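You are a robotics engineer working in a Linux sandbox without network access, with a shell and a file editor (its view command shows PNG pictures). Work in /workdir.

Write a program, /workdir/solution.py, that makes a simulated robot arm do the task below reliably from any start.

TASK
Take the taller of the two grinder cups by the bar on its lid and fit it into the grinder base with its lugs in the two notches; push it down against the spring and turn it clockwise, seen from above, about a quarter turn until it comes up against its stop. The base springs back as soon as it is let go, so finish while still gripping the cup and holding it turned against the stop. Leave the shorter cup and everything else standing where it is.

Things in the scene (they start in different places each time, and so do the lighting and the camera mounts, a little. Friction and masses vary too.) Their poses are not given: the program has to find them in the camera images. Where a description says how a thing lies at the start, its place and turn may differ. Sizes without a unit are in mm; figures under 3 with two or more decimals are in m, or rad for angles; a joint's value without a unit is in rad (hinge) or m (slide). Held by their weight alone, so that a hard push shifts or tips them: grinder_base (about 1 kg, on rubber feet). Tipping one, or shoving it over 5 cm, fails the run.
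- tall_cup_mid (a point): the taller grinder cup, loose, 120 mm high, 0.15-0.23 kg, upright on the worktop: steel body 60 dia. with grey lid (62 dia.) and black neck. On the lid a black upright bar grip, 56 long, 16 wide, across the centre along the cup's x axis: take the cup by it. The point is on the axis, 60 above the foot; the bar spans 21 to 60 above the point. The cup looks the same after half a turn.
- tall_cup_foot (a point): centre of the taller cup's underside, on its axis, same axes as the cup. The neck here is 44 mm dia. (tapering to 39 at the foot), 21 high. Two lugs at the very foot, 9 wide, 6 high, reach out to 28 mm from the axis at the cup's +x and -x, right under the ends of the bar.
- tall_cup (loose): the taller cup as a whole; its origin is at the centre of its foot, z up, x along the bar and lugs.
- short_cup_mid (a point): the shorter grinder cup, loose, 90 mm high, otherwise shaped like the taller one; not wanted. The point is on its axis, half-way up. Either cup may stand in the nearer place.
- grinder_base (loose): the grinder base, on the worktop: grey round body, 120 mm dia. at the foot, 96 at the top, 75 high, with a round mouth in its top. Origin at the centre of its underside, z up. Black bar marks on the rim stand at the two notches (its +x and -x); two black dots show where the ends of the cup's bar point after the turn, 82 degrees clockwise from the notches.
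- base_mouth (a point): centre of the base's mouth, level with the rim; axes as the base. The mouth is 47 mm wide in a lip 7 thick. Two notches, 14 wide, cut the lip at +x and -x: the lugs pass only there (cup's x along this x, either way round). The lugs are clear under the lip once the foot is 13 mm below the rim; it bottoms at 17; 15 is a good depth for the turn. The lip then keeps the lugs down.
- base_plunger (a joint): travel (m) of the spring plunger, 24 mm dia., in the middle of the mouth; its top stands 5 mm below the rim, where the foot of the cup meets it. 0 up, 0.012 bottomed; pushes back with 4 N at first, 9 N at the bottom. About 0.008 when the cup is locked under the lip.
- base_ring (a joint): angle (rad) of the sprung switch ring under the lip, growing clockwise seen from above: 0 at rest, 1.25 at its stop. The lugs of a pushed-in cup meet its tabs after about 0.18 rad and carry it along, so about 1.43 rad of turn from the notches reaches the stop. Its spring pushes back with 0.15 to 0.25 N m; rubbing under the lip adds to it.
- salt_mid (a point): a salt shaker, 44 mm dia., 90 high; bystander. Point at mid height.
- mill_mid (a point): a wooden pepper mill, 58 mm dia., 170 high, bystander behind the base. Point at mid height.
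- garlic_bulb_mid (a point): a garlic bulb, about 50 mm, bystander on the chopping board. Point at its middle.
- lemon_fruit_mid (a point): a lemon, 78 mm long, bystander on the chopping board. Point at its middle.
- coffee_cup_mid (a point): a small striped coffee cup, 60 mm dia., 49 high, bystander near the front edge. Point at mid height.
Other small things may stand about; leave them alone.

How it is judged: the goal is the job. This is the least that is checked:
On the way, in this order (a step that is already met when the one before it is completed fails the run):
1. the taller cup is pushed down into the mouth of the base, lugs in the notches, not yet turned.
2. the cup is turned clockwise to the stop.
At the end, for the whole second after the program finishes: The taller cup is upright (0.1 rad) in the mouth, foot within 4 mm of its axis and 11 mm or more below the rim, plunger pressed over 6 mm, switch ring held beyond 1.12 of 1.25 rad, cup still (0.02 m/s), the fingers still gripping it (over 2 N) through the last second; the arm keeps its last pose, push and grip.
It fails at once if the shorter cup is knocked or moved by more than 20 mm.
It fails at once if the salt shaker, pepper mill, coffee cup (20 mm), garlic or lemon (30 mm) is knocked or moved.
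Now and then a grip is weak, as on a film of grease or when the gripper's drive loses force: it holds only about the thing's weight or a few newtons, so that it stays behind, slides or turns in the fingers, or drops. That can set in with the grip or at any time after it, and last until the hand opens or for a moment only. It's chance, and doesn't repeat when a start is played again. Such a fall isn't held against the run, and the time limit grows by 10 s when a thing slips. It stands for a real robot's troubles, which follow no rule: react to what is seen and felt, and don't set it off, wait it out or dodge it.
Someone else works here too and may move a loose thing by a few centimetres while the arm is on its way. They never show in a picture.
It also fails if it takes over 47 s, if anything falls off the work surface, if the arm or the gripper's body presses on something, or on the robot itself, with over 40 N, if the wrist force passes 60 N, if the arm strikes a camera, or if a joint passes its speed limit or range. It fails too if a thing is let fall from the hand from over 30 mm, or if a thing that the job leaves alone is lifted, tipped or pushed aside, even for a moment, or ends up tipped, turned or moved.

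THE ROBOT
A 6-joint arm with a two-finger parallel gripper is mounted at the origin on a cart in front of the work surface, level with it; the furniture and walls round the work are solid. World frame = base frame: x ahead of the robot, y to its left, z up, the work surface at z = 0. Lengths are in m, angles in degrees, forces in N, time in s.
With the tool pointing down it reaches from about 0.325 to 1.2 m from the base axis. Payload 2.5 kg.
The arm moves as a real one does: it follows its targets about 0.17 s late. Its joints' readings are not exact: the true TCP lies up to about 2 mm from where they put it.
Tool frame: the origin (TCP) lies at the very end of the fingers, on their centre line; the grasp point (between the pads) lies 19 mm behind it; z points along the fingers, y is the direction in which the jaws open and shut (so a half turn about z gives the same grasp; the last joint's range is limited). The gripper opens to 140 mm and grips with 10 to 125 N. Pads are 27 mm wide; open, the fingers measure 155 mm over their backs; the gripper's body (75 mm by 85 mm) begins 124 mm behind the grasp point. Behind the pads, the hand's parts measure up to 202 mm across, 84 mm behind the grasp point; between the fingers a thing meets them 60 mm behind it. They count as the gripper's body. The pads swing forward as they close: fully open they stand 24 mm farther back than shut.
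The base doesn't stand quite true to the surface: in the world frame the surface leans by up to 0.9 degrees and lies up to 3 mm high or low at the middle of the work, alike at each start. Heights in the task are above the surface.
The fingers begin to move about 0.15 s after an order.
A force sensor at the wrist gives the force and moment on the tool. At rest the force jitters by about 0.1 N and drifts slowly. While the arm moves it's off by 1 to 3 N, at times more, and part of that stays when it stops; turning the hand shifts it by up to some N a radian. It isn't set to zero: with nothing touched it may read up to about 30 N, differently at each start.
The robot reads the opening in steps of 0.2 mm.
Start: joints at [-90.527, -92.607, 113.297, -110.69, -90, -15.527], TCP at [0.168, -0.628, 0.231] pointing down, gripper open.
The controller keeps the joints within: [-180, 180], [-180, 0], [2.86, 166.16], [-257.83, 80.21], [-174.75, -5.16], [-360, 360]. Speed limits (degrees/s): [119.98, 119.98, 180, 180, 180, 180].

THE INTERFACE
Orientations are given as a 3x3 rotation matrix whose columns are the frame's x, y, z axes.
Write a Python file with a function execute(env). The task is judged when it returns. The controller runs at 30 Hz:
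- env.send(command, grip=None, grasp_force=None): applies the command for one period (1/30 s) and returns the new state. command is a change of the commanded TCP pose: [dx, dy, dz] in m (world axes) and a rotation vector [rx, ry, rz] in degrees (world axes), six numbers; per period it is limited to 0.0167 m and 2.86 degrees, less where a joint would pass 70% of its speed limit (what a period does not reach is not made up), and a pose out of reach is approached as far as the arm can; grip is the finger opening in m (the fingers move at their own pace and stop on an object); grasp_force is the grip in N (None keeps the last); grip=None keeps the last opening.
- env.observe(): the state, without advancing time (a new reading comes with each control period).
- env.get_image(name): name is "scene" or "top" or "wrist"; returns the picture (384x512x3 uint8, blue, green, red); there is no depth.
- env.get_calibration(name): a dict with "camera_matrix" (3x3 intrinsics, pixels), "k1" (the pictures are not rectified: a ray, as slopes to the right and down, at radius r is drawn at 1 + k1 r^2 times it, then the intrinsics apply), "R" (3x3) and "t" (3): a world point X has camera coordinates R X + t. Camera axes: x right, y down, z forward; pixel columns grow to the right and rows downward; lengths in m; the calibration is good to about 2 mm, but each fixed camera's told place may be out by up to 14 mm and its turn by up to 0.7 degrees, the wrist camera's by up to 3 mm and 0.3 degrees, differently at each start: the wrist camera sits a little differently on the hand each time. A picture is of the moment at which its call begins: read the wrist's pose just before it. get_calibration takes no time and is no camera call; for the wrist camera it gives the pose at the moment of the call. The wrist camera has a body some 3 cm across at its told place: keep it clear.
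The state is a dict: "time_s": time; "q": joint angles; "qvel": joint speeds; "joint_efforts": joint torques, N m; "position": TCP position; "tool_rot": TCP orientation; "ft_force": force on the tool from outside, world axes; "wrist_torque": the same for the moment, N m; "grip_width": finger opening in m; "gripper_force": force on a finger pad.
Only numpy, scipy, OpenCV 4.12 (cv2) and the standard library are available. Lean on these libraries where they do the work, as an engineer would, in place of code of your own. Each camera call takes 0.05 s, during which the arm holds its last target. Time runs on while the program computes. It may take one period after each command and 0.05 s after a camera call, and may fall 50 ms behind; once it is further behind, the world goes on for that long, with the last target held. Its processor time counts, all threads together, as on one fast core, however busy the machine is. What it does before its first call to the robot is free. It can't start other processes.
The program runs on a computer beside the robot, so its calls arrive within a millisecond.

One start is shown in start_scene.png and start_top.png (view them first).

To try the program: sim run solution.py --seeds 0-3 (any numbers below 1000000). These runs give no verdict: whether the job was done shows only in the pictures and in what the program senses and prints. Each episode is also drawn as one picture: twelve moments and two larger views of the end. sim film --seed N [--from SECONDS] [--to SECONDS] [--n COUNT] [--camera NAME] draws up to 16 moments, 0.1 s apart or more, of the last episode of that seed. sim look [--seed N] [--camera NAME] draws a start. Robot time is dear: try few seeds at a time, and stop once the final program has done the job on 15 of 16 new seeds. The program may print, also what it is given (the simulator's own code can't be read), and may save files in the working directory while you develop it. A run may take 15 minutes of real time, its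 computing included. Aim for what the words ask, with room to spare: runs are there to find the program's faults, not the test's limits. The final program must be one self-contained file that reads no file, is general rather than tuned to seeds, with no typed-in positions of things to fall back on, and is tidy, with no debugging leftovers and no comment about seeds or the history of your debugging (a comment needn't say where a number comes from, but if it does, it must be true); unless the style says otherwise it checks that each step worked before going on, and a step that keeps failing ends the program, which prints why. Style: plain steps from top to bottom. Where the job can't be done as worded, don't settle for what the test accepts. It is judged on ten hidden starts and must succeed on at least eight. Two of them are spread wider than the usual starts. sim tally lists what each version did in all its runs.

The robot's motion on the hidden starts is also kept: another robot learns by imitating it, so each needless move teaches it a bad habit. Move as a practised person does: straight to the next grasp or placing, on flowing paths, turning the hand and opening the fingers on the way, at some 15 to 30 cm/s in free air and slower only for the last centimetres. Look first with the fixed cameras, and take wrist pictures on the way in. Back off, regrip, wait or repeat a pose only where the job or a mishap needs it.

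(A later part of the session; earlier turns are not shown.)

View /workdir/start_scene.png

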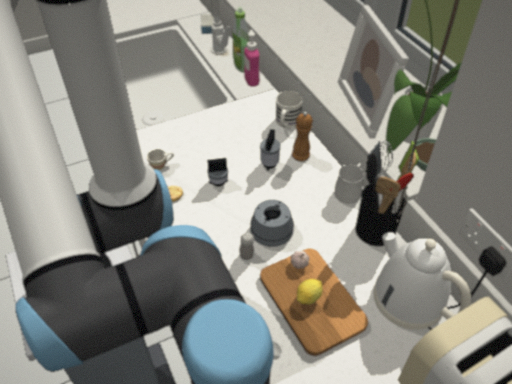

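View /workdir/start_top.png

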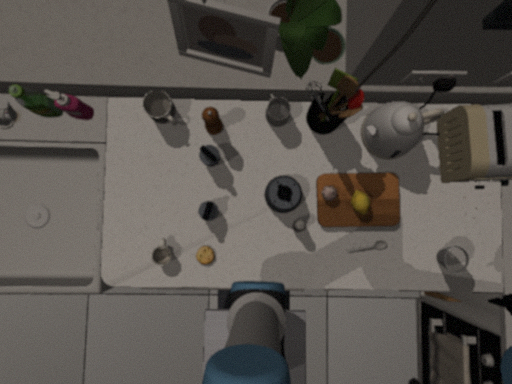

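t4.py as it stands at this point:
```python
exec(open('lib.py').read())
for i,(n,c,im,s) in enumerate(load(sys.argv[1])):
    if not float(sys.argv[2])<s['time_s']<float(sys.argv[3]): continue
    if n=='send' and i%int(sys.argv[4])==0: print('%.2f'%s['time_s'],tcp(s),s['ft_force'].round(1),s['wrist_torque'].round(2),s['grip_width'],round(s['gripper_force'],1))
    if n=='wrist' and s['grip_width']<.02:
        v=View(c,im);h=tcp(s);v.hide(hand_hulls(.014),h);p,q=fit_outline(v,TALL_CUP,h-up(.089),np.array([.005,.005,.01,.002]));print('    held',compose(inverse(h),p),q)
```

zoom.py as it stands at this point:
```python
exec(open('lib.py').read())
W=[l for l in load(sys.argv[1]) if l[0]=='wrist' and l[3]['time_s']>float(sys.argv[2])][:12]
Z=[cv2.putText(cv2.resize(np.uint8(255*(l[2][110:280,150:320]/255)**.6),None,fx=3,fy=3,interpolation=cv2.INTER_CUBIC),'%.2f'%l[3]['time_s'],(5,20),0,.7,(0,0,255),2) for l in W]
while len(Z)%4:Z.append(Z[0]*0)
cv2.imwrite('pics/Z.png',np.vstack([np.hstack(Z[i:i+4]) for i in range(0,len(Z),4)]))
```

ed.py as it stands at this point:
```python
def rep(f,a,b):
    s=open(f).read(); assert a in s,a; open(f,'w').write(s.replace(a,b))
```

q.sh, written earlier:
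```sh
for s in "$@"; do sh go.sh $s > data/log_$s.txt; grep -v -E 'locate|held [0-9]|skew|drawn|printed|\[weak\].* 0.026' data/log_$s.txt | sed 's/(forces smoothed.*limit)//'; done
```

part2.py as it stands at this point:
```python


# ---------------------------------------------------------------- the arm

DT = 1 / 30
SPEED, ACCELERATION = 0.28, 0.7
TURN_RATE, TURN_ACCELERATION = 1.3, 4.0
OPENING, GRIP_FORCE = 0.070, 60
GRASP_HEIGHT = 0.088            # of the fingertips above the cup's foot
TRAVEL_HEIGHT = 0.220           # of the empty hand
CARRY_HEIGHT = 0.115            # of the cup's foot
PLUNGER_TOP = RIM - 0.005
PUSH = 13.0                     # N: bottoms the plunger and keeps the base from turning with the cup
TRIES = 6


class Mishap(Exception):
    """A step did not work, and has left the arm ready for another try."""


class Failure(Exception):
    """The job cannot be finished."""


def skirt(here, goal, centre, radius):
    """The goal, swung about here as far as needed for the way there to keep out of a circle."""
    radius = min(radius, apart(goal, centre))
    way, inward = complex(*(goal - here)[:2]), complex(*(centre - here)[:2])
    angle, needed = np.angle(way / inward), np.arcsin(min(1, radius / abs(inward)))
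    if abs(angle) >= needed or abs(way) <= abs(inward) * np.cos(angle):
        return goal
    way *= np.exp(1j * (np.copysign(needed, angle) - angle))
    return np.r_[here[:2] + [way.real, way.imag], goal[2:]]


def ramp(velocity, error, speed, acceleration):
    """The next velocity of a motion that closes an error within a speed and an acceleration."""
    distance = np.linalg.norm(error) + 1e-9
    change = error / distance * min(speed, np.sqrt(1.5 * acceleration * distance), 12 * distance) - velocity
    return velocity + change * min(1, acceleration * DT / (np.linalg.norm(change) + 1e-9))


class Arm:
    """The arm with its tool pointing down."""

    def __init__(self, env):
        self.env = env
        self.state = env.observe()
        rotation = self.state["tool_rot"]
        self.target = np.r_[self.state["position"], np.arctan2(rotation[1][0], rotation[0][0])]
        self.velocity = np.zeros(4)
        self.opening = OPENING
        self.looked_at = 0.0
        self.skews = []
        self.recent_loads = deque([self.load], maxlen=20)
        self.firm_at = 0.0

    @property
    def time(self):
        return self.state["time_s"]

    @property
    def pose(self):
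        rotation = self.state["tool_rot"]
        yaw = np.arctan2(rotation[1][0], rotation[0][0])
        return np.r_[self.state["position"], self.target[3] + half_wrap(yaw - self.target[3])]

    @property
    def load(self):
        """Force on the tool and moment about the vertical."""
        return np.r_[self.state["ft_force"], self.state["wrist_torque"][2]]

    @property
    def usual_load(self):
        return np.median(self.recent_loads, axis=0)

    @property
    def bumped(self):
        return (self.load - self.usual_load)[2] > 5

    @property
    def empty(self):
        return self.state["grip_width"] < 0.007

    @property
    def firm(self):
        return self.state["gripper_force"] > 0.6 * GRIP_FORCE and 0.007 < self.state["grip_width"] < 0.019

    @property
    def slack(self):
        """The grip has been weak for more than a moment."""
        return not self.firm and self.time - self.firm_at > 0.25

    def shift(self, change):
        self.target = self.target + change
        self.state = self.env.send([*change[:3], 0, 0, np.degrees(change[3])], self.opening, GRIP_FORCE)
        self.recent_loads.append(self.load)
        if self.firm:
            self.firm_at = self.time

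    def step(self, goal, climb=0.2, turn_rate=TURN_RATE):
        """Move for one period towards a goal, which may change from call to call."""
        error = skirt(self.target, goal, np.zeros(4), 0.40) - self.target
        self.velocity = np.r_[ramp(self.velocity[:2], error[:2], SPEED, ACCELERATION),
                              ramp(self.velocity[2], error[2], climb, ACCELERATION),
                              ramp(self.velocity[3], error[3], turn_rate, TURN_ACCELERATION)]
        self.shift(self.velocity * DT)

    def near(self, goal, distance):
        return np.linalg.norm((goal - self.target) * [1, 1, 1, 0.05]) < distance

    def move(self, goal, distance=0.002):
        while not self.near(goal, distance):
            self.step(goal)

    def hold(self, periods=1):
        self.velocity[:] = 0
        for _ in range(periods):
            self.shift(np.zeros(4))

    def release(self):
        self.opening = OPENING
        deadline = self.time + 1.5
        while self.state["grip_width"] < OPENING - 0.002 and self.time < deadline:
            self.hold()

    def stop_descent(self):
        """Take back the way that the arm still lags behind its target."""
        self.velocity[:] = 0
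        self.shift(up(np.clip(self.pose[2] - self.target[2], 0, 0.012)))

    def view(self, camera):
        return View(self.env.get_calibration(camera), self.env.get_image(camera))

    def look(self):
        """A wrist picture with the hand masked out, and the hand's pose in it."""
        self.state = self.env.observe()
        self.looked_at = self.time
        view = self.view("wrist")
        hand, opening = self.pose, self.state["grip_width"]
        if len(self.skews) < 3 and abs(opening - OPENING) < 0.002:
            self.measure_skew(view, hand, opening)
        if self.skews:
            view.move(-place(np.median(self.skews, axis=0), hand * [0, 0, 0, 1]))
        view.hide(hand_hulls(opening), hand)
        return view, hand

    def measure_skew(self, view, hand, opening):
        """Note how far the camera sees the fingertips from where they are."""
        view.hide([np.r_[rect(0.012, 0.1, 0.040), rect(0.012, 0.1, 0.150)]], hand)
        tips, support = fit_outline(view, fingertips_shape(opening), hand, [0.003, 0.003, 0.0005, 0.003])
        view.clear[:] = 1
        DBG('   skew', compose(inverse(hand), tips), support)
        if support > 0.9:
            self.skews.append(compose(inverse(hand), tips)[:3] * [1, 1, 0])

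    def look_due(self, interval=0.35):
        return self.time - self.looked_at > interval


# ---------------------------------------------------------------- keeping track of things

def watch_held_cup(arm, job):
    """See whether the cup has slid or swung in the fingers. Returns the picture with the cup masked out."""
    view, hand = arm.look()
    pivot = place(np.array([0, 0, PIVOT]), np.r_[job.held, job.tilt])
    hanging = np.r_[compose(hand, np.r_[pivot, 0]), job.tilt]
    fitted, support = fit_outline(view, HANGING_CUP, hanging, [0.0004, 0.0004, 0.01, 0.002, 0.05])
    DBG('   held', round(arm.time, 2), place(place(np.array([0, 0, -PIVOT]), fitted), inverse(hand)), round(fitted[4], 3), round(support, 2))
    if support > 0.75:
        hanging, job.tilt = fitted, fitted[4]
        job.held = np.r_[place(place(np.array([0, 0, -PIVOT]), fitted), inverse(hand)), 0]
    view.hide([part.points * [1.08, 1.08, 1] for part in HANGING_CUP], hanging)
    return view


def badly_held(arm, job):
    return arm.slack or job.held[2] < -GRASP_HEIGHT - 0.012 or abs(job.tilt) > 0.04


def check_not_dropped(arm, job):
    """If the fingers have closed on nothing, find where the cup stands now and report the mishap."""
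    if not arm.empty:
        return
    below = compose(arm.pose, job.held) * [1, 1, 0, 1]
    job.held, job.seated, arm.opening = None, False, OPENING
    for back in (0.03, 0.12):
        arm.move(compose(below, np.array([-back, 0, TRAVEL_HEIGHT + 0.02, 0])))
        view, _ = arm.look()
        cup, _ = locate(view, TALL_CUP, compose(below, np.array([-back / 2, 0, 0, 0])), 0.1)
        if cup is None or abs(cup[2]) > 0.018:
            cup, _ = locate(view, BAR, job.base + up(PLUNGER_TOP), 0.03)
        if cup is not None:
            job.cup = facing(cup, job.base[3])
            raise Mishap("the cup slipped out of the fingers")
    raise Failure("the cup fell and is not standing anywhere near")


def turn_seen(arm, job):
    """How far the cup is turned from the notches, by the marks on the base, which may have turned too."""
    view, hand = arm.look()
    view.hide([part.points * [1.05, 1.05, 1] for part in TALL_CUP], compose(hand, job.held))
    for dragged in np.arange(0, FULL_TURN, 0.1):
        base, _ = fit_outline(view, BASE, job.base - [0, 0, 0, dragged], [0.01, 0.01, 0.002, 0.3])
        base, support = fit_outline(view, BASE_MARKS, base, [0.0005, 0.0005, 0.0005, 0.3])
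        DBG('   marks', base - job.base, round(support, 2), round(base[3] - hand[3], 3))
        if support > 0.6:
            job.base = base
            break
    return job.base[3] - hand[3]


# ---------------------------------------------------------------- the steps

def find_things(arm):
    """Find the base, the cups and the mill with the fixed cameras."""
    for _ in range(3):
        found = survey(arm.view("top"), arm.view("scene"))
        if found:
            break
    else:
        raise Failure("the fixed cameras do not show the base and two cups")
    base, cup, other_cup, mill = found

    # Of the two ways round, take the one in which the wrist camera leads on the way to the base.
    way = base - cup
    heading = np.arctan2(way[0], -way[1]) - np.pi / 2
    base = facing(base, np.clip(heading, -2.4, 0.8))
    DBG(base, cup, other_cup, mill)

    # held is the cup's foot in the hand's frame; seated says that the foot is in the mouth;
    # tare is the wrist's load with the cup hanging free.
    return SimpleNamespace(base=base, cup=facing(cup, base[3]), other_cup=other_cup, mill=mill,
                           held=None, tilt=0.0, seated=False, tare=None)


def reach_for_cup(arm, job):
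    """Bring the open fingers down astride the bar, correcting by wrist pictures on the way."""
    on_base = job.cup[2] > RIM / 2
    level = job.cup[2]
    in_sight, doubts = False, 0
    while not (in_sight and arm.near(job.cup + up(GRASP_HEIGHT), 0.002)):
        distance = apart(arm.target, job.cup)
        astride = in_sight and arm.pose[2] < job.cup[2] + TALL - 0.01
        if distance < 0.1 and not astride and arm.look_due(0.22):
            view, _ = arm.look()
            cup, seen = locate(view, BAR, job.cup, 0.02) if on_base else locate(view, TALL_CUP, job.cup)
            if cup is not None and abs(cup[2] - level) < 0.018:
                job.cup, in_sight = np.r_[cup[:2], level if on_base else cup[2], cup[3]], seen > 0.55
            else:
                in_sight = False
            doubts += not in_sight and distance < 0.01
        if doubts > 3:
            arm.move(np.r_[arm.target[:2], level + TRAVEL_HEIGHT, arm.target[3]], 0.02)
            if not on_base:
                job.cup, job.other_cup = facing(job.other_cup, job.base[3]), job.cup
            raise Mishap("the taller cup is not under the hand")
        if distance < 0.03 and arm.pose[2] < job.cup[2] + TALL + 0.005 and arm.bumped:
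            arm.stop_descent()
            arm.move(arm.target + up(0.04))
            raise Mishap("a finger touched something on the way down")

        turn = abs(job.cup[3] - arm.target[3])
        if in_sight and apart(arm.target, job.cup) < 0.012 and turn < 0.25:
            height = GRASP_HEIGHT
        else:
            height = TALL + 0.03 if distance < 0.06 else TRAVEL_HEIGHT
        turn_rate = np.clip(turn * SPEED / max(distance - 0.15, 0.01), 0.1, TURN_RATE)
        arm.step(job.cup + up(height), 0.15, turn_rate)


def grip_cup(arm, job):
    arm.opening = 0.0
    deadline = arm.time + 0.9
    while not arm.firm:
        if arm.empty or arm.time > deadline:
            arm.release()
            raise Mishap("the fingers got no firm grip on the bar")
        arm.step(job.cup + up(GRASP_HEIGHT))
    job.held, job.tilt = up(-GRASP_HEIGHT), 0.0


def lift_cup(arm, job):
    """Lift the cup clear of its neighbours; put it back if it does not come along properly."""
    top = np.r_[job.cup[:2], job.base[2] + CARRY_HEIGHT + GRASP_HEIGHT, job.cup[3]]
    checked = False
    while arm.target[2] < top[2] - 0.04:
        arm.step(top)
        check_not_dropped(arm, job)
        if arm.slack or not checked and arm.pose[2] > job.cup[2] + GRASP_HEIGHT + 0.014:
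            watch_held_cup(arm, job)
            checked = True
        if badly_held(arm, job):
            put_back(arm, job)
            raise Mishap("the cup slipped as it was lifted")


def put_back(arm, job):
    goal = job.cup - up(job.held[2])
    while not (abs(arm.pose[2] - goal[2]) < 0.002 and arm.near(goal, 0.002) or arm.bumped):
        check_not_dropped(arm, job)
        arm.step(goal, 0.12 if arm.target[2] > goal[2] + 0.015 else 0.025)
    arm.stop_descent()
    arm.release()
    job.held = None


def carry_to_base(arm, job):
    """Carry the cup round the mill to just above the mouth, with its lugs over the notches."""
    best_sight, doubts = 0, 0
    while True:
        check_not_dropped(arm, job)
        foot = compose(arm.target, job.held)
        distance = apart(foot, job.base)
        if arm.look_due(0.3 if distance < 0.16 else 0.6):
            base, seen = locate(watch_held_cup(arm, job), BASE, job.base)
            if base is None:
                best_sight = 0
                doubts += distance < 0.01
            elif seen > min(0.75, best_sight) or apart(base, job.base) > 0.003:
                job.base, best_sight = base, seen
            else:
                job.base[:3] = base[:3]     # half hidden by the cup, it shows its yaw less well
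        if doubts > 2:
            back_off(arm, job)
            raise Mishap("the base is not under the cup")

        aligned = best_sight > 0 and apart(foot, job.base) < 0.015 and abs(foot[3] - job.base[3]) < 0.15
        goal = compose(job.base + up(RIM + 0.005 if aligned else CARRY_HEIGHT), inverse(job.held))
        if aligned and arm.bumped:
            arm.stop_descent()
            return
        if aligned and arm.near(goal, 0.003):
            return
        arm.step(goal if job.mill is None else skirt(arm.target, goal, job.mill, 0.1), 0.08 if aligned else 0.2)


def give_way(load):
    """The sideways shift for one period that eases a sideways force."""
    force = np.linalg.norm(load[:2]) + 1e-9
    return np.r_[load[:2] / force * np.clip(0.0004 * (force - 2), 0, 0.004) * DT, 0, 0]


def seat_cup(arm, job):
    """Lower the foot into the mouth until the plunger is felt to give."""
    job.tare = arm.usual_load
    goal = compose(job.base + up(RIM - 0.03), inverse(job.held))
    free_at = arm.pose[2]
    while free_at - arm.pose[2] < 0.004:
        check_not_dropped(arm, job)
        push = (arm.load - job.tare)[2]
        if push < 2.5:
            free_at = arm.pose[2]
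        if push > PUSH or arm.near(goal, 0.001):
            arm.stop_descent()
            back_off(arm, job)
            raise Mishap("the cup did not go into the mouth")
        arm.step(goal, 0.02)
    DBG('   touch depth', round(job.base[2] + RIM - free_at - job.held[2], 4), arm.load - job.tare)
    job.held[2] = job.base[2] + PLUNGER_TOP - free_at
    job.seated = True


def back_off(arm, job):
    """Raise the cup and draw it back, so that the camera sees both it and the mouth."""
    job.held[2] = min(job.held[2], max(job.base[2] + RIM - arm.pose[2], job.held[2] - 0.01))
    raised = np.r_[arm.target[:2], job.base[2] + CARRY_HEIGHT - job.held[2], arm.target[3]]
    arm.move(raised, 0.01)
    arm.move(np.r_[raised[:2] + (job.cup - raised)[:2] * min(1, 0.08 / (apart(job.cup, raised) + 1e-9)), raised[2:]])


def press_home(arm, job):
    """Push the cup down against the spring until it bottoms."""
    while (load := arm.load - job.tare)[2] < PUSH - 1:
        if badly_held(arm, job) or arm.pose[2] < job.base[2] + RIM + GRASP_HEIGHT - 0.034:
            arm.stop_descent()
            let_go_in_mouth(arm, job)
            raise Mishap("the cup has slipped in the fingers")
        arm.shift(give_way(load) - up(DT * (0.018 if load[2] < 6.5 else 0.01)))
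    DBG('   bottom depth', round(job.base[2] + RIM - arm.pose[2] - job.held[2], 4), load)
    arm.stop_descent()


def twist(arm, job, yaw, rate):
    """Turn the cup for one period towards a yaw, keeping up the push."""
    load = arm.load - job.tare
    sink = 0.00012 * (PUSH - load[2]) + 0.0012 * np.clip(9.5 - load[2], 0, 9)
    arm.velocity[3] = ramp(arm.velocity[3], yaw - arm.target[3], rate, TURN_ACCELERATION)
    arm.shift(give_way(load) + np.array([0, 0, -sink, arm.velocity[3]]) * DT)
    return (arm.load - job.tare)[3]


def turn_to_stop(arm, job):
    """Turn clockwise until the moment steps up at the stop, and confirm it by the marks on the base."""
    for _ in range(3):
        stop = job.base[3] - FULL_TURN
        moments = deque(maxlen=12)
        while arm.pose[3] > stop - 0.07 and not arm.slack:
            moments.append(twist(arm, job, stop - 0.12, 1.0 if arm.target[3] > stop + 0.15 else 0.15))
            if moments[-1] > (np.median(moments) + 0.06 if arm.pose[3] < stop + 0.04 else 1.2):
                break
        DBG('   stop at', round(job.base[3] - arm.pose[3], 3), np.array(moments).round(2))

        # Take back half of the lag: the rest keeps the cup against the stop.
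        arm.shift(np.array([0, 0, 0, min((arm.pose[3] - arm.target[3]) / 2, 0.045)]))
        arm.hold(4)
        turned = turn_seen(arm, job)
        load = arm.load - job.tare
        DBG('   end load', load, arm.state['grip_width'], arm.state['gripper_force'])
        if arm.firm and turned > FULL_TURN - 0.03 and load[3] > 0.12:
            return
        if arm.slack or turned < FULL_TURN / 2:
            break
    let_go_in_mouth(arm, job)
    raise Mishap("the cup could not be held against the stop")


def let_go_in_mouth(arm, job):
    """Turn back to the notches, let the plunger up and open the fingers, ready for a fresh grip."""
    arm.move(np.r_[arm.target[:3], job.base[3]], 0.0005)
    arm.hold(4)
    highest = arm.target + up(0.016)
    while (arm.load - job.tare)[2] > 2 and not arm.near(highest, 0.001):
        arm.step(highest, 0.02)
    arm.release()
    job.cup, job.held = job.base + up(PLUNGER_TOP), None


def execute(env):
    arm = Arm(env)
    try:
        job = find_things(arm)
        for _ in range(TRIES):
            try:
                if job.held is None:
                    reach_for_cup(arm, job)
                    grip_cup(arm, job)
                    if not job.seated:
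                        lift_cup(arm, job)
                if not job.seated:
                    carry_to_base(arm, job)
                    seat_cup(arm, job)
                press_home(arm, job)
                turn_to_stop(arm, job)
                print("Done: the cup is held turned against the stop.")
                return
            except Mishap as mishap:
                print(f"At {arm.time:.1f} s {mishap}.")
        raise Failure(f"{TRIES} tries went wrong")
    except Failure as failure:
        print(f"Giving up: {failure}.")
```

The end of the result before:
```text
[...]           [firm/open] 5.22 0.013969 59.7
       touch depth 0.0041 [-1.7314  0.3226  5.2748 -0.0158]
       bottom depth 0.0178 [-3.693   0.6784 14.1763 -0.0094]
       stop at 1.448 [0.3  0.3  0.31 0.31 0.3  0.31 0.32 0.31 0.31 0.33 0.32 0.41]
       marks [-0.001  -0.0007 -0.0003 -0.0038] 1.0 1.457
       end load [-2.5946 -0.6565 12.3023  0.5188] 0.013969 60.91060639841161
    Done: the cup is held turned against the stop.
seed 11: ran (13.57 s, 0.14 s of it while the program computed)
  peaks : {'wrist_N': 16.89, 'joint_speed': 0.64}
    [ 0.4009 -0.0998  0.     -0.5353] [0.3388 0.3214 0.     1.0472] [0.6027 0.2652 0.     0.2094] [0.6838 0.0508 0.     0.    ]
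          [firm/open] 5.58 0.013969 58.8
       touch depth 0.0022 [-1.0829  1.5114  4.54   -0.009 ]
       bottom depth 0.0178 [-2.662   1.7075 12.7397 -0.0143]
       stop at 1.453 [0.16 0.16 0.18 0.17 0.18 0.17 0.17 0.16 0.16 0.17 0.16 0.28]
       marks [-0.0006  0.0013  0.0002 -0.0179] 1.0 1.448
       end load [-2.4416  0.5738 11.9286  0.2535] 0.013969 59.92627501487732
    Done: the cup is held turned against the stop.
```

```bash
cd /workdir; head -45 data/log_5.txt; tail -1 data/log_5.txt; python3 t4.py 5 7.2 14.5 3 | grep -v held; python3 zoom.py 5 6.5
```

View /workdir/pics/Z.png

```text
seed 5: stopped at 47.00 s: out of time (47.0 s, 0.18 s of it while the program computed)
  peaks (forces smoothed over 0.04 s; joint_speed as a share of its limit): {'wrist_N': 21.24, 'joint_speed': 0.41}
  printed:
    [ 0.5396  0.0923  0.     -0.2201] [0.4126 0.267  0.     0.8378] [ 0.6014  0.2798  0.     -0.4189] [0.7439 0.1061 0.     0.    ]
       skew [ 0.0018 -0.0002 -0.0014  0.0009] 1.0
       locate cup [ 0.4131  0.2667 -0.0041  0.8844] 0.88 1.0
       skew [ 0.0018 -0.0002 -0.0012  0.0014] 1.0
       locate cup [ 0.4129  0.2666 -0.003   0.8954] 0.93 1.0
       skew [ 0.0018 -0.0002 -0.0012  0.0012] 1.0
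       locate cup [ 0.4129  0.2666 -0.0021  0.89  ] 0.93 1.0
       locate cup [ 0.4128  0.2666 -0.0024  0.8907] 0.94 1.0
       locate cup [ 0.4126  0.2665 -0.0032  0.894 ] 0.9 1.0
       locate cup [ 0.4124  0.2662 -0.0041  0.8942] 0.91 1.0
          [weak] 5.28 0.026793 0.0
          [firm/open] 5.35 0.013969 59.6
       held 5.68 [-0.0006  0.     -0.0861] 0.015 0.92
       held 6.3 [-0.0006  0.0001 -0.0863] 0.014 0.89
       locate base [ 0.5434  0.0934 -0.0077 -0.2527] 0.98 1.0
       held 6.62 [-0.0007  0.0002 -0.0867] 0.014 0.86
       locate base [ 0.5435  0.0942 -0.006  -0.2544] 0.99 1.0
       held 6.93 [-0.0005 -0.0002 -0.0862] 0.013 0.87
       locate base [ 0.5435  0.0941 -0.0049 -0.2562] 0.99 0.9
       held 7.25 [-0.     -0.0002 -0.0859] 0.009 0.64
       locate base [ 0.5435  0.0936 -0.0038 -0.2489] 0.99 0.59
       held 7.57 [-0.0005  0.     -0.0863] 0.015 0.78
       locate base [ 0.5434  0.0934 -0.0036 -0.2486] 0.99 0.48
       touch depth -0.0198 [-0.1618  0.4075 -1.1402 -0.0536]
    At 8.2 s the cup has slipped in the fingers.
       locate cup [ 0.5442  0.0984  0.0694 -0.2831] 0.61 1.0
       locate cup [ 0.5448  0.0989  0.0698 -0.2817] 0.62 1.0
       locate cup [ 0.5443  0.0885  0.0661 -0.2844] 0.97 1.0
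       locate cup [ 0.5445  0.0902  0.0656 -0.2907] 0.95 1.0
       locate cup [ 0.5442  0.0933  0.0681 -0.2897] 0.94 1.0
       locate cup [ 0.5435  0.0942  0.0685 -0.2888] 0.95 1.0
          [weak] 9.92 0.026793 0.0
          [firm/open] 9.98 0.013969 60.8
       bottom depth 0.0167 [-3.7567  0.4079 14.4097 -0.079 ]
       stop at 1.447 [-0.23 -0.22 -0.22 -0.21 -0.21 -0.22 -0.23 -0.22 -0.22 -0.22 -0.23 -0.11]
       marks [-0.0008 -0.0004  0.0005 -0.0145] 1.0 1.445
       end load [-1.6793 -0.66   12.1823 -0.0943] 0.013969 61.82571887969971
       stop at 1.5 [-0.09 -0.08 -0.08 -0.08 -0.08 -0.08 -0.08 -0.09 -0.08 -0.08 -0.08 -0.07]
       marks [ 0.0005  0.0004  0.0002 -0.0659] 1.0 1.447
       end load [ 0.0374  0.902  11.7619 -0.0705] 0.013969 61.812450885772705
       stop at 1.501 [-0.08 -0.08 -0.07 -0.08 -0.07 -0.08 -0.07 -0.07 -0.07 -0.08 -0.07 -0.08]
       marks [ 0.      0.0001  0.0001 -0.0642] 0.96 1.45
seed 5 drawn, picture: /workdir/pics/film_23_5.png
7.22 [ 0.5342  0.1068  0.1954 -0.1432] [  1.6 -10.4  -2.1] [-0.75 -0.16  0.13] 0.013969 59.5
7.33 [ 0.5406  0.0986  0.1911 -0.2118] [  1.2 -10.3  -3. ] [-0.76 -0.2   0.1 ] 0.013969 59.5
7.43 [ 0.5428  0.0956  0.1864 -0.2392] [  1.6 -10.2  -2.3] [-0.71 -0.13  0.08] 0.013969 59.5
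7.53 [ 0.5436  0.0944  0.1799 -0.2502] [ 1.1 -9.9 -2.7] [-0.66 -0.11  0.09] 0.013969 59.5
7.65 [ 0.5438  0.0939  0.1714 -0.2547] [ 1.4 -9.7 -4.1] [-0.66 -0.1   0.08] 0.013969 59.5
7.75 [ 0.5435  0.0937  0.1679 -0.2558] [ 1.  -9.5 -4.7] [-0.64 -0.04  0.09] 0.013969 59.5
7.85 [ 0.5437  0.0936  0.1698 -0.2561] [ 1.4 -9.9 -3.2] [-0.66 -0.11  0.09] 0.013969 59.5
7.95 [ 0.5439  0.0935  0.1708 -0.2562] [ 1.3 -9.6 -3.3] [-0.64 -0.09  0.09] 0.013969 59.5
8.05 [ 0.5439  0.0935  0.1713 -0.2562] [ 1.4 -9.5 -1.7] [-0.65 -0.09  0.08] 0.03206 0.0
8.15 [ 0.5439  0.0935  0.1714 -0.2563] [ 1.3 -9.6 -1.7] [-0.63 -0.08  0.08] 0.05725 0.0
8.37 [ 0.5438  0.0935  0.1716 -0.2562] [ 1.4 -9.5 -2.2] [-0.63 -0.1   0.08] 0.070074 0.0
8.47 [ 0.5435  0.0935  0.1742 -0.2563] [ 1.7 -9.4 -2.6] [-0.63 -0.11  0.08] 0.070074 0.0
8.58 [ 0.5435  0.0934  0.1823 -0.2563] [ 2.1 -8.8 -1.8] [-0.65 -0.12  0.08] 0.070074 0.0
8.68 [ 0.5433  0.0934  0.1913 -0.2563] [ 1.8 -9.9 -3. ] [-0.65 -0.09  0.08] 0.070074 0.0
8.80 [ 0.5436  0.0934  0.204  -0.2563] [ 1.9 -8.8 -0.6] [-0.64 -0.1   0.09] 0.070074 0.0
8.90 [ 0.5437  0.0928  0.2106 -0.2599] [ 1.5 -9.1 -1. ] [-0.61 -0.09  0.09] 0.070074 0.0
9.12 [ 0.5443  0.0895  0.2122 -0.2797] [ 1.  -9.4 -0.4] [-0.66 -0.08  0.07] 0.070074 0.0
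9.22 [ 0.5446  0.0897  0.2059 -0.2852] [ 0.9 -9.3 -0.9] [-0.64 -0.1   0.08] 0.070074 0.0
9.33 [ 0.5445  0.09    0.1934 -0.2887] [ 1.7 -9.  -1.5] [-0.66 -0.07  0.07] 0.070074 0.0
9.43 [ 0.5446  0.091   0.183  -0.2896] [ 0.8 -9.1 -1.8] [-0.65 -0.1   0.07] 0.070074 0.0
9.55 [ 0.5444  0.0923  0.1692 -0.2898] [ 1.6 -9.5 -3.1] [-0.63 -0.09  0.07] 0.070074 0.0
9.65 [ 0.544   0.0931  0.1616 -0.2896] [ 1.8 -9.9 -1.6] [-0.64 -0.11  0.07] 0.070074 0.0
9.75 [ 0.5437  0.0937  0.1571 -0.2892] [ 1.6 -9.8 -2.2] [-0.63 -0.09  0.07] 0.067555 0.0
9.85 [ 0.5435  0.094   0.1553 -0.289 ] [ 1.3 -9.6 -1.8] [-0.64 -0.1   0.07] 0.04351 0.0
9.95 [ 0.5435  0.0942  0.1547 -0.2889] [ 1.2 -9.6 -1.8] [-0.64 -0.1   0.07] 0.018549 0.0
10.05 [ 0.5436  0.0941  0.1546 -0.2889] [ 0.7 -9.6  0.9] [-0.7   0.16  0.06] 0.013969 60.8
10.15 [ 0.5436  0.0942  0.1539 -0.2889] [ 0.5 -9.6  1.1] [-0.71  0.25  0.06] 0.013969 60.9
10.25 [ 0.5437  0.0942  0.1525 -0.2889] [  0.3 -10.    1.3] [-0.73  0.33  0.06] 0.013969 60.9
10.35 [ 0.5437  0.0942  0.1509 -0.2888] [-0.1 -9.5  2.3] [-0.75  0.4   0.05] 0.013969 61.0
10.45 [ 0.5437  0.0941  0.1491 -0.2889] [-0.4 -9.4  2.8] [-0.75  0.51  0.06] 0.013969 61.1
10.55 [ 0.5437  0.0942  0.1474 -0.2888] [-0.5 -9.6  3.5] [-0.76  0.62  0.06] 0.013969 61.2
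10.65 [ 0.5437  0.0941  0.1456 -0.2889] [-0.7 -9.5  4. ] [-0.77  0.72  0.06] 0.013969 61.2
10.75 [ 0.5437  0.0942  0.1441 -0.2889] [-0.6 -9.6  4.8] [-0.78  0.8   0.05] 0.013969 61.3
10.85 [ 0.5437  0.0942  0.143  -0.2888] [-0.9 -9.7  5.3] [-0.79  0.87  0.06] 0.013969 61.4
10.95 [ 0.5442  0.0941  0.1426 -0.2888] [-3.9 -9.2 17.9] [-0.64  2.2   0.04] 0.013969 62.7
11.05 [ 0.544   0.0942  0.1428 -0.2927] [ 0.6 -9.4  5.4] [-0.69  0.24  0.08] 0.013969 61.4
11.15 [ 0.544   0.0941  0.1431 -0.3178] [ 1.7 -9.2  5. ] [-0.65 -0.14  0.07] 0.013969 61.4
11.25 [ 0.544   0.0942  0.1432 -0.3752] [ 1.7 -8.8  5.1] [-0.65 -0.32  0.06] 0.013969 61.4
11.35 [ 0.544   0.0941  0.143  -0.4586] [  0.9 -11.    6.8] [-1.4   0.2   0.19] 0.013969 61.5
11.45 [ 0.544   0.094   0.1428 -0.5529] [ -0.2 -10.9   7.5] [-1.49  0.33  0.16] 0.013969 61.5
11.55 [ 0.544   0.094   0.1427 -0.6511] [  0.2 -11.8   7.7] [-1.65  0.39  0.12] 0.013969 61.5
11.65 [ 0.544   0.0939  0.1427 -0.7505] [  0.4 -11.5   9.2] [-1.79  0.62  0.09] 0.013969 61.6
11.75 [ 0.544   0.0939  0.1427 -0.8504] [ -0.9 -12.3   8.4] [-1.94  0.82  0.07] 0.013969 61.7
11.85 [ 0.544   0.0938  0.1427 -0.9504] [ -0.6 -12.7  10.3] [-2.06  0.95  0.03] 0.013969 61.7
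11.95 [ 0.544   0.0938  0.1427 -1.0503] [ -1.  -12.5  10. ] [-2.17  1.07  0.01] 0.013969 61.7
12.05 [ 0.5439  0.0937  0.1427 -1.1503] [ -0.8 -12.1  10.4] [-2.3   1.17 -0.01] 0.013969 61.7
12.15 [ 0.5439  0.0937  0.1427 -1.2503] [ -1.1 -12.5  11.4] [-2.34  1.28 -0.04] 0.013969 61.7
12.25 [ 0.5438  0.0936  0.1427 -1.3503] [ -0.7 -12.4  10.8] [-2.36  1.37 -0.06] 0.013969 61.8
12.35 [ 0.5438  0.0936  0.1427 -1.4502] [ -1.2 -12.   11.2] [-2.31  1.47 -0.06] 0.013969 61.8
12.45 [ 0.5437  0.0936  0.1427 -1.5413] [ -1.5 -12.5  10.6] [-2.24  1.51 -0.08] 0.013969 61.9
12.55 [ 0.5437  0.0936  0.1427 -1.6061] [ -1.5 -12.3  10.3] [-2.11  1.52 -0.08] 0.013969 61.9
12.65 [ 0.5436  0.0935  0.1427 -1.6428] [ -1.2 -12.2  10.5] [-2.05  1.46 -0.09] 0.013969 61.9
12.75 [ 0.5436  0.0935  0.1427 -1.6652] [ -0.8 -11.6  10.3] [-1.98  1.41 -0.08] 0.013969 61.9
12.85 [ 0.5435  0.0935  0.1427 -1.6827] [ -0.8 -11.6  10.3] [-1.94  1.34 -0.09] 0.013969 61.9
12.95 [ 0.5435  0.0935  0.1427 -1.6984] [ -0.8 -11.7   9.9] [-1.89  1.29 -0.1 ] 0.013969 61.9
13.05 [ 0.5435  0.0935  0.1427 -1.713 ] [ -0.2 -10.8   9.3] [-1.62  1.    0.04] 0.013969 61.8
13.15 [ 0.5435  0.0935  0.1428 -1.7161] [ -0.1 -10.8   9.2] [-1.61  0.95  0.04] 0.013969 61.8
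13.27 [ 0.5435  0.0935  0.1427 -1.7162] [ -0.1 -10.8   9.2] [-1.59  0.93  0.05] 0.013969 61.8
13.37 [ 0.5435  0.0935  0.1427 -1.7213] [  0.3 -10.4   9.2] [-1.48  0.83  0.04] 0.013969 61.8
13.47 [ 0.5435  0.0936  0.1427 -1.7326] [  0.6 -10.2   9.1] [-1.31  0.65  0.06] 0.013969 61.8
13.57 [ 0.5436  0.0936  0.1428 -1.7464] [ 0.7 -9.8  9.1] [-1.15  0.49  0.06] 0.013969 61.8
13.67 [ 0.5436  0.0936  0.1427 -1.761 ] [ 1.1 -9.8  8.7] [-1.06  0.41  0.05] 0.013969 61.8
13.77 [ 0.5436  0.0936  0.1428 -1.7758] [ 1.5 -9.5  8.7] [-0.98  0.31  0.06] 0.013969 61.8
13.87 [ 0.5436  0.0936  0.1428 -1.783 ] [ 1.6 -9.3  8.8] [-0.94  0.32  0.05] 0.013969 61.8
13.98 [ 0.5436  0.0936  0.1427 -1.7831] [ 1.6 -9.4  8.8] [-0.95  0.32  0.05] 0.013969 61.8
14.08 [ 0.5436  0.0936  0.1427 -1.7859] [ 1.5 -9.3  8.7] [-0.91  0.32  0.06] 0.013969 61.8
14.18 [ 0.5436  0.0937  0.1427 -1.7956] [ 1.5 -8.8  9.1] [-0.89  0.25  0.07] 0.013969 61.8
14.28 [ 0.5436  0.0937  0.1427 -1.8088] [ 2.1 -9.1  8.7] [-0.84  0.22  0.06] 0.013969 61.8
14.38 [ 0.5437  0.0936  0.1427 -1.8232] [ 2.  -9.2  8.9] [-0.81  0.2   0.06] 0.013969 61.8
14.48 [ 0.5437  0.0936  0.1427 -1.838 ] [ 2.  -9.1  9.1] [-0.79  0.17  0.06] 0.013969 61.8
```

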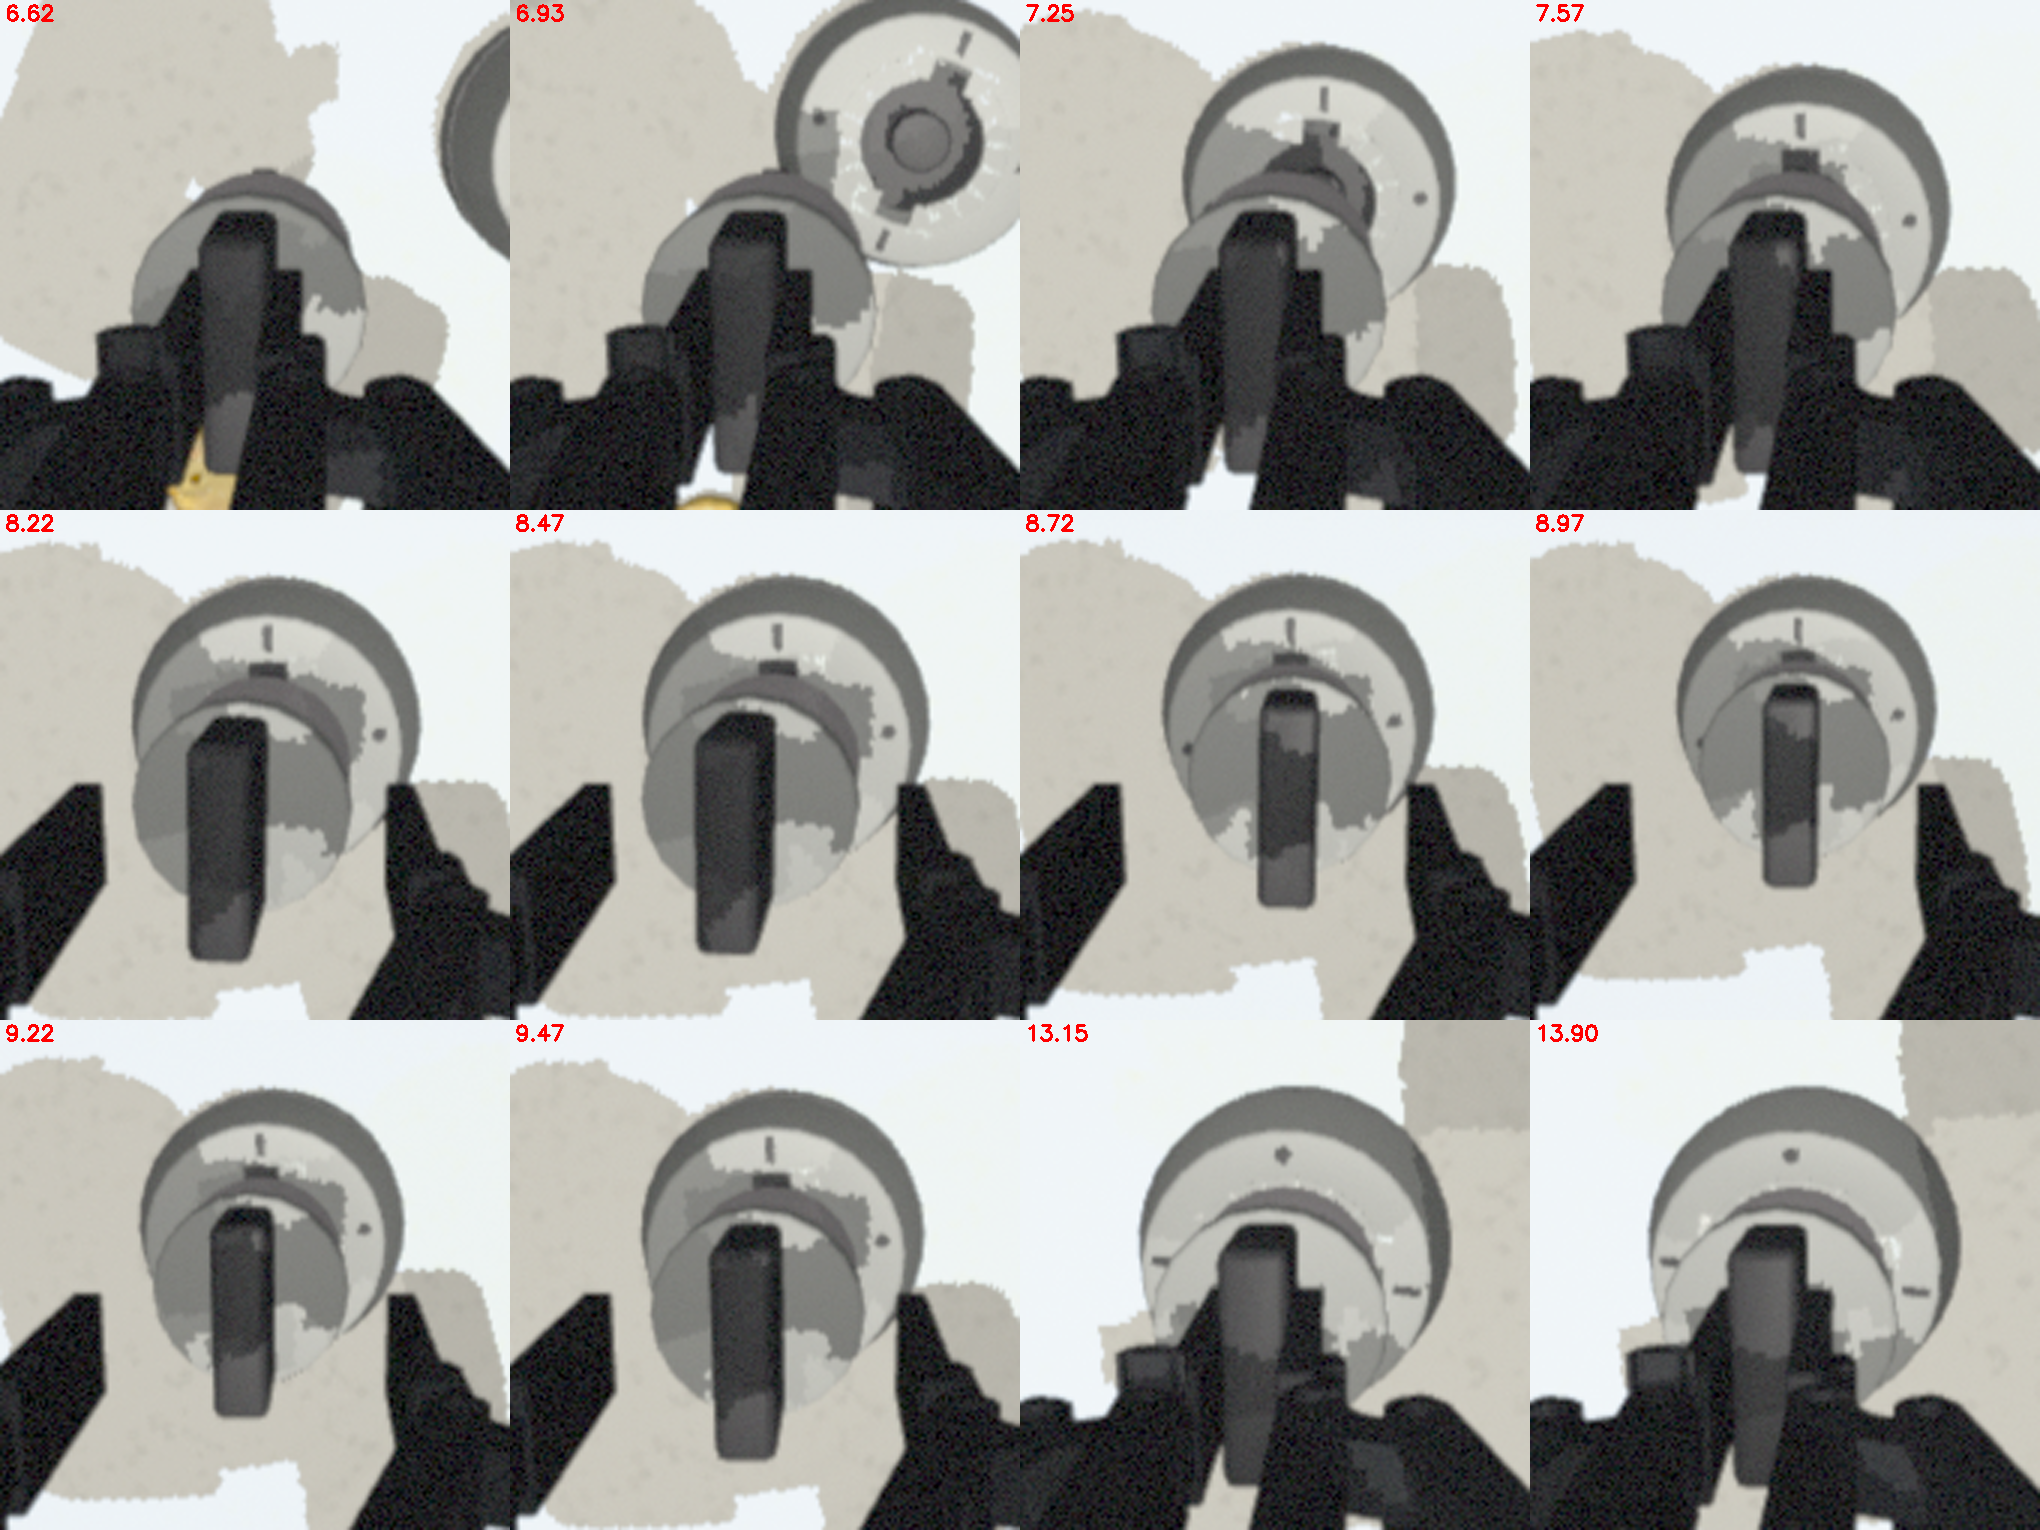

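```bash
cd /workdir; python3 - <<'E'
from ed import rep
f='part2.py'
rep(f,"1.3, 4.0","1.2, 4.0")
rep(f,'''    free_at = arm.pose[2]
    while free_at - arm.pose[2] < 0.004:
        check_not_dropped(arm, job)
        push = (arm.load - job.tare)[2]
        if push < 2.5:
            free_at = arm.pose[2]
''','''    free_at, felt = arm.pose[2], 0
    while felt < 4 or free_at - arm.pose[2] < 0.004:
        arm.step(goal, 0.02)
        check_not_dropped(arm, job)
        push = (arm.load - job.tare)[2]
        felt += 1
        if push < 2.5:
            free_at, felt = arm.pose[2], 0
''')
rep(f,'''into the mouth")
        arm.step(goal, 0.02)
''','''into the mouth")
''')
rep(f,"turned > FULL_TURN - 0.03 and load[3] > 0.12:","-0.02 < turned - FULL_TURN < 0.06:")
rep(f,"        load = arm.load - job.tare\n        DBG('   end load', load,","        DBG('   end load', arm.load - job.tare,")
rep(f,"or turned < FULL_TURN / 2:","or not FULL_TURN / 2 < turned < FULL_TURN + 0.06:")
rep(f,"else 1.2):","else 1.5):")
rep(f,'''                if job.held is None:
                    reach_for_cup(arm, job)
                    grip_cup(arm, job)
                    if not job.seated:
                        lift_cup(arm, job)
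''','''                if job.held is None and job.seated:
                    grip_cup(arm, job)
                elif job.held is None:
                    reach_for_cup(arm, job)
                    grip_cup(arm, job)
                    lift_cup(arm, job)
''')
rep(f,'''    arm.opening = 0.0
''','''    """Close the fingers on the bar."""
    arm.move(job.cup + up(GRASP_HEIGHT))
    arm.opening = 0.0
''')
rep(f,'''arm.time > deadline:
            arm.release()
''','''arm.time > deadline:
            job.seated = job.seated and not arm.empty
            arm.release()
''')
E
cat > injA.py <<'E'
# weak drive at first grip, then again during the turn; each lasts until the hand opens
_s2=_Env.send
def _inj(s,c,g=None,f=None):
    st=s.e.observe();k=getattr(s,'k',0)
    if k==0 and g==0:k=1
    elif k==1 and g>0:k=2
    elif k==2 and g==0 and st['position'][2]>.11:k=3
    elif k==3 and g>0:k=4
    elif k==4 and g==0 and st['position'][2]<.16 and c[5]<-1.8:
        s.n=getattr(s,'n',0)+1
        if s.n>15:k=5
    elif k==5 and g>0:k=6
    s.k=k;return _s2(s,c,g,10 if k%2 else f)
_Env.send=_inj
E
cat > injB.py <<'E'
# first insertion aimed 7 mm off; first lift leaves the cup behind
_seat=seat_cup;_n=[0]
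def seat_cup(arm,job):
    _n[0]+=1
    if _n[0]==1: job.base=job.base+[.005,.005,0,0];arm.move(arm.target+[.005,.005,0,0],.0005)
    _seat(arm,job)
_s2=_Env.send
def _inj(s,c,g=None,f=None):
    st=s.e.observe();k=getattr(s,'k',0)
    if k==0 and g==0:k=1
    elif k==1 and (g>0 or st['position'][2]>.125):k=2
    s.k=k;st=dict(_s2(s,c,.018 if k==1 else g,f))
    if k==1 and st['grip_width']<.019: st['gripper_force']=60
    return st
_Env.send=_inj
E
EXTRA=injA.py sh q.sh 5; EXTRA=injB.py sh q.sh 0; grep -E 'held|At ' data/log_0.txt
```

```text
seed 5: ran (14.12 s, 0.18 s of it while the program computed)
  peaks : {'wrist_N': 19.33, 'joint_speed': 0.35}
    [ 0.5396  0.0923  0.     -0.2201] [0.4126 0.267  0.     0.8378] [ 0.6014  0.2798  0.     -0.4189] [0.7439 0.1061 0.     0.    ]
          [firm/open] 5.92 0.013969 59.6
    At 6.3 s the fingers got no firm grip on the bar.
          [firm/open] 6.77 0.013969 59.6
       touch depth 0.0021 [-1.9682  0.6474  5.2993 -0.0701]
       bottom depth 0.0176 [-3.7859  0.9119 16.387  -0.0787]
       stop at 1.448 [-0.23 -0.23 -0.22 -0.22 -0.22 -0.23 -0.22 -0.23 -0.23 -0.22 -0.22 -0.14]
       marks [-0.0007 -0.0005  0.0005 -0.0132] 1.0 1.447
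       end load [-2.2316 -0.2865 12.0603 -0.1116] 0.013969 60.942097306251526
    Done: the cup is held turned against the stop.
seed 0: ran (20.94 s, 0.17 s of it while the program computed)
  peaks : {'wrist_N': 21.83, 'joint_speed': 0.34}
    [ 0.5434 -0.041   0.     -0.6142] [0.6155 0.3587 0.     0.2094] [ 0.4789  0.2078  0.     -1.0472] [0.7567 0.0688 0.     0.    ]
          [weak] 6.42 0.018091 0.0
          [firm/open] 6.66 0.000229 0.0
    At 7.5 s the cup slipped out of the fingers.
          [firm/open] 9.47 0.013969 59.8
    At 14.2 s the cup did not go into the mouth.
       touch depth 0.0041 [-0.5663  0.1799  5.317  -0.0134]
       bottom depth 0.0176 [-2.3635  1.0794 17.1184 -0.012 ]
       stop at 1.503 [0.36 0.31 0.35 0.34 0.36 0.36 0.36 0.36 0.37 0.37 0.37 0.37]
       marks [-0.     -0.0008  0.0002 -0.0676] 1.0 1.448
       end load [ 2.3282 -0.1478 10.3729  0.3762] 0.013969 60.88783264160156
    Done: the cup is held turned against the stop.
       held 6.17 [-0.0004 -0.0003 -0.1013] 0.011 0.9
    At 7.5 s the cup slipped out of the fingers.
       held 9.81 [-0.0005 -0.0004 -0.0864] 0.013 0.91
       held 10.43 [-0.0005 -0.0003 -0.0865] 0.014 0.9
       held 11.04 [-0.0006 -0.0004 -0.0869] 0.014 0.94
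       held 11.36 [-0.0006 -0.0004 -0.0866] 0.013 0.95
       held 11.68 [-0.0005 -0.0004 -0.0868] 0.012 0.96
       held 11.99 [ 0.0002 -0.0005 -0.0861] 0.005 0.67
       held 12.31 [-0.0001 -0.0005 -0.0859] 0.009 0.61
    At 14.2 s the cup did not go into the mouth.
       held 14.19 [-0.0007 -0.0003 -0.0867] 0.014 0.75
       held 14.51 [-0.0007 -0.0003 -0.087 ] 0.014 0.9
       held 14.82 [-0.0003 -0.0004 -0.0863] 0.01 0.71
       held 15.14 [-0.0001 -0.0005 -0.086 ] 0.008 0.64
    Done: the cup is held turned against the stop.
```

```bash
cd /workdir; python3 t4.py 0 18.3 19.6 1 | cut -c1-100; sed -i 's/_s2(s,c,g,10 if k%2 else f)/_s2(s,c,{3:.0158,5:.019}.get(k,g),f)/; s/if k==0 and g==0:k=1/if k==0:k=2/; s/\[2\]>.11/[2]>.19/' injA.py; EXTRA=injA.py sh q.sh 10
```

```text
18.32 [ 0.54   -0.0431  0.1457 -1.6704] [-1.7  5.7  2.4] [-0.7   2.98  0.33] 0.013969 60.9
18.36 [ 0.5399 -0.043   0.1456 -1.7037] [-2.   5.5  2.7] [-0.61  2.99  0.35] 0.013969 61.0
18.39 [ 0.5399 -0.043   0.1457 -1.737 ] [-1.9  6.1  2.5] [-0.54  3.    0.34] 0.013969 61.0
18.43 [ 0.5398 -0.0431  0.1457 -1.7702] [-2.6  6.2  2.1] [-0.46  2.98  0.35] 0.013969 61.0
18.46 [ 0.5398 -0.043   0.1457 -1.8024] [-2.2  5.8  1.5] [-0.36  2.96  0.35] 0.013969 61.0
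18.49 [ 0.5397 -0.0431  0.1457 -1.8331] [-2.   6.   1.4] [-0.32  2.95  0.34] 0.013969 61.0
18.52 [ 0.5397 -0.043   0.1457 -1.8613] [-1.9  6.1  1.3] [-0.22  2.92  0.35] 0.013969 61.0
18.56 [ 0.5397 -0.0431  0.1457 -1.8864] [-2.5  6.4  2.1] [-0.2   2.89  0.34] 0.013969 61.0
18.59 [ 0.5396 -0.043   0.1457 -1.9081] [-2.   6.8  1.4] [-0.1   2.85  0.35] 0.013969 61.0
18.62 [ 0.5396 -0.043   0.1457 -1.9262] [-1.7  7.3  0.3] [-0.05  2.79  0.35] 0.013969 61.0
18.66 [ 0.5396 -0.043   0.1457 -1.9408] [-1.   6.6  0.3] [-0.03  2.72  0.35] 0.013969 61.0
18.69 [ 0.5396 -0.043   0.1457 -1.9528] [-1.1  6.7  0.2] [-0.01  2.66  0.35] 0.013969 61.0
18.73 [ 0.5395 -0.043   0.1457 -1.9628] [-0.9  6.6  0.2] [-0.02  2.6   0.35] 0.013969 61.0
18.76 [ 0.5395 -0.043   0.1457 -1.9712] [-0.7  6.5  0.3] [-0.01  2.56  0.35] 0.013969 61.0
18.79 [ 0.5395 -0.043   0.1457 -1.9785] [-0.5  6.6  0.2] [0.   2.5  0.35] 0.013969 61.0
18.82 [ 0.5395 -0.043   0.1457 -1.9853] [-0.6  7.2 -0.3] [0.   2.47 0.35] 0.013969 61.0
18.86 [ 0.5394 -0.043   0.1457 -1.9914] [-0.4  7.  -0.5] [0.01 2.43 0.35] 0.013969 61.0
18.89 [ 0.5394 -0.043   0.1457 -1.9971] [-0.1  6.5 -0.5] [-0.01  2.41  0.35] 0.013969 61.0
18.93 [ 0.5394 -0.043   0.1457 -2.0027] [-0.1  6.5 -0.5] [0.04 2.39 0.35] 0.013969 61.0
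18.96 [ 0.5394 -0.043   0.1457 -2.008 ] [-0.1  6.7 -0.7] [0.04 2.35 0.35] 0.013969 61.0
18.99 [ 0.5394 -0.043   0.1457 -2.0134] [-0.2  6.3 -0.9] [0.07 2.33 0.35] 0.013969 61.0
19.02 [ 0.5394 -0.043   0.1457 -2.0185] [-0.3  6.4 -0.9] [0.07 2.32 0.35] 0.013969 61.0
19.06 [ 0.5394 -0.043   0.1457 -2.0236] [-0.3  6.5 -0.8] [0.1  2.33 0.4 ] 0.013969 61.0
19.09 [ 0.5394 -0.043   0.1457 -2.0286] [ 1.2  6.6 -2.5] [0.19 1.66 0.35] 0.013969 61.0
19.12 [ 0.5394 -0.043   0.1457 -2.0337] [ 1.7  6.6 -2.7] [0.19 1.44 0.39] 0.013969 60.9
19.16 [ 0.5395 -0.043   0.1457 -2.0387] [ 2.1  6.8 -3.2] [0.2  1.2  0.38] 0.013969 60.9
19.19 [ 0.5395 -0.043   0.1458 -2.0437] [ 2.4  7.  -3.6] [0.21 1.06 0.4 ] 0.013969 60.9
19.23 [ 0.5395 -0.0429  0.1457 -2.0487] [ 2.9  7.1 -3.7] [0.22 0.89 0.4 ] 0.013969 60.9
19.26 [ 0.5395 -0.043   0.1458 -2.0538] [ 3.   7.  -4.3] [0.23 0.76 0.4 ] 0.013969 60.9
19.29 [ 0.5396 -0.043   0.1458 -2.0588] [ 3.4  6.8 -4.4] [0.23 0.7  0.4 ] 0.013969 60.9
19.32 [ 0.5395 -0.043   0.1458 -2.0638] [ 3.7  6.7 -4.6] [0.23 0.6  0.41] 0.013969 60.9
19.36 [ 0.5396 -0.043   0.1458 -2.0688] [ 3.7  6.7 -5. ] [0.23 0.56 0.41] 0.013969 60.9
19.39 [ 0.5396 -0.0429  0.1457 -2.0737] [ 3.9  6.9 -4.7] [0.24 0.5  0.41] 0.013969 60.9
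19.43 [ 0.5396 -0.0429  0.1457 -2.0787] [ 4.2  7.  -4.6] [0.25 0.44 0.41] 0.013969 60.9
19.46 [ 0.5396 -0.043   0.1457 -2.0838] [ 4.   7.  -4.5] [0.25 0.4  0.41] 0.013969 60.9
19.49 [ 0.5396 -0.043   0.1457 -2.0882] [ 4.5  6.8 -4.4] [0.26 0.37 0.4 ] 0.013969 60.9
19.52 [ 0.5396 -0.043   0.1457 -2.0903] [ 4.4  6.8 -4.3] [0.27 0.37 0.41] 0.013969 60.9
19.56 [ 0.5396 -0.043   0.1457 -2.091 ] [ 4.5  7.  -4.1] [0.28 0.39 0.41] 0.013969 60.9
19.59 [ 0.5397 -0.043   0.1458 -2.0912] [ 4.3  7.1 -4.1] [0.29 0.41 0.41] 0.013969 60.9
    held [-0.0012 -0.0007 -0.0847 -0.0002] 0.46808510638297873
seed 10: ran (19.18 s, 0.15 s of it while the program computed)
  peaks : {'wrist_N': 19.57, 'joint_speed': 0.38}
    [ 0.631   0.018   0.     -0.3891] [ 0.5155  0.2138  0.     -0.2094] [ 0.4222  0.2009  0.     -0.4189] [0.7232 0.1486 0.     0.    ]
          [firm/open] 5.22 0.013969 59.7
       touch depth 0.0041 [-1.5708  0.1326  5.3744 -0.0104]
    At 9.4 s the cup has slipped in the fingers.
          [firm/open] 9.88 0.013969 60.7
       bottom depth 0.0168 [-3.6659  0.7629 17.2551 -0.0081]
       stop at 0.861 [0.11 0.1  0.12 0.12 0.03 0.09 0.12 0.12 0.11 0.12 0.13 0.13]
       marks [-0.0009 -0.0008 -0.0001  0.0011] 1.0 0.966
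       end load [-0.8003  0.2802 10.9058  0.1411] 0.019007 5.548125822097063
    At 13.9 s the cup could not be held against the stop.
          [firm/open] 14.47 0.013969 60.9
       bottom depth 0.0175 [-4.0773  0.6488 16.7652 -0.0148]
       stop at 1.458 [0.41 0.41 0.41 0.41 0.41 0.42 0.4  0.42 0.41 0.4  0.41 0.49]
       marks [-0.0002 -0.0001 -0.0003 -0.0162] 0.96 1.454
       end load [-0.8712  2.1586 11.3856  0.4845] 0.013969 61.79333182568527
    Done: the cup is held turned against the stop.
```

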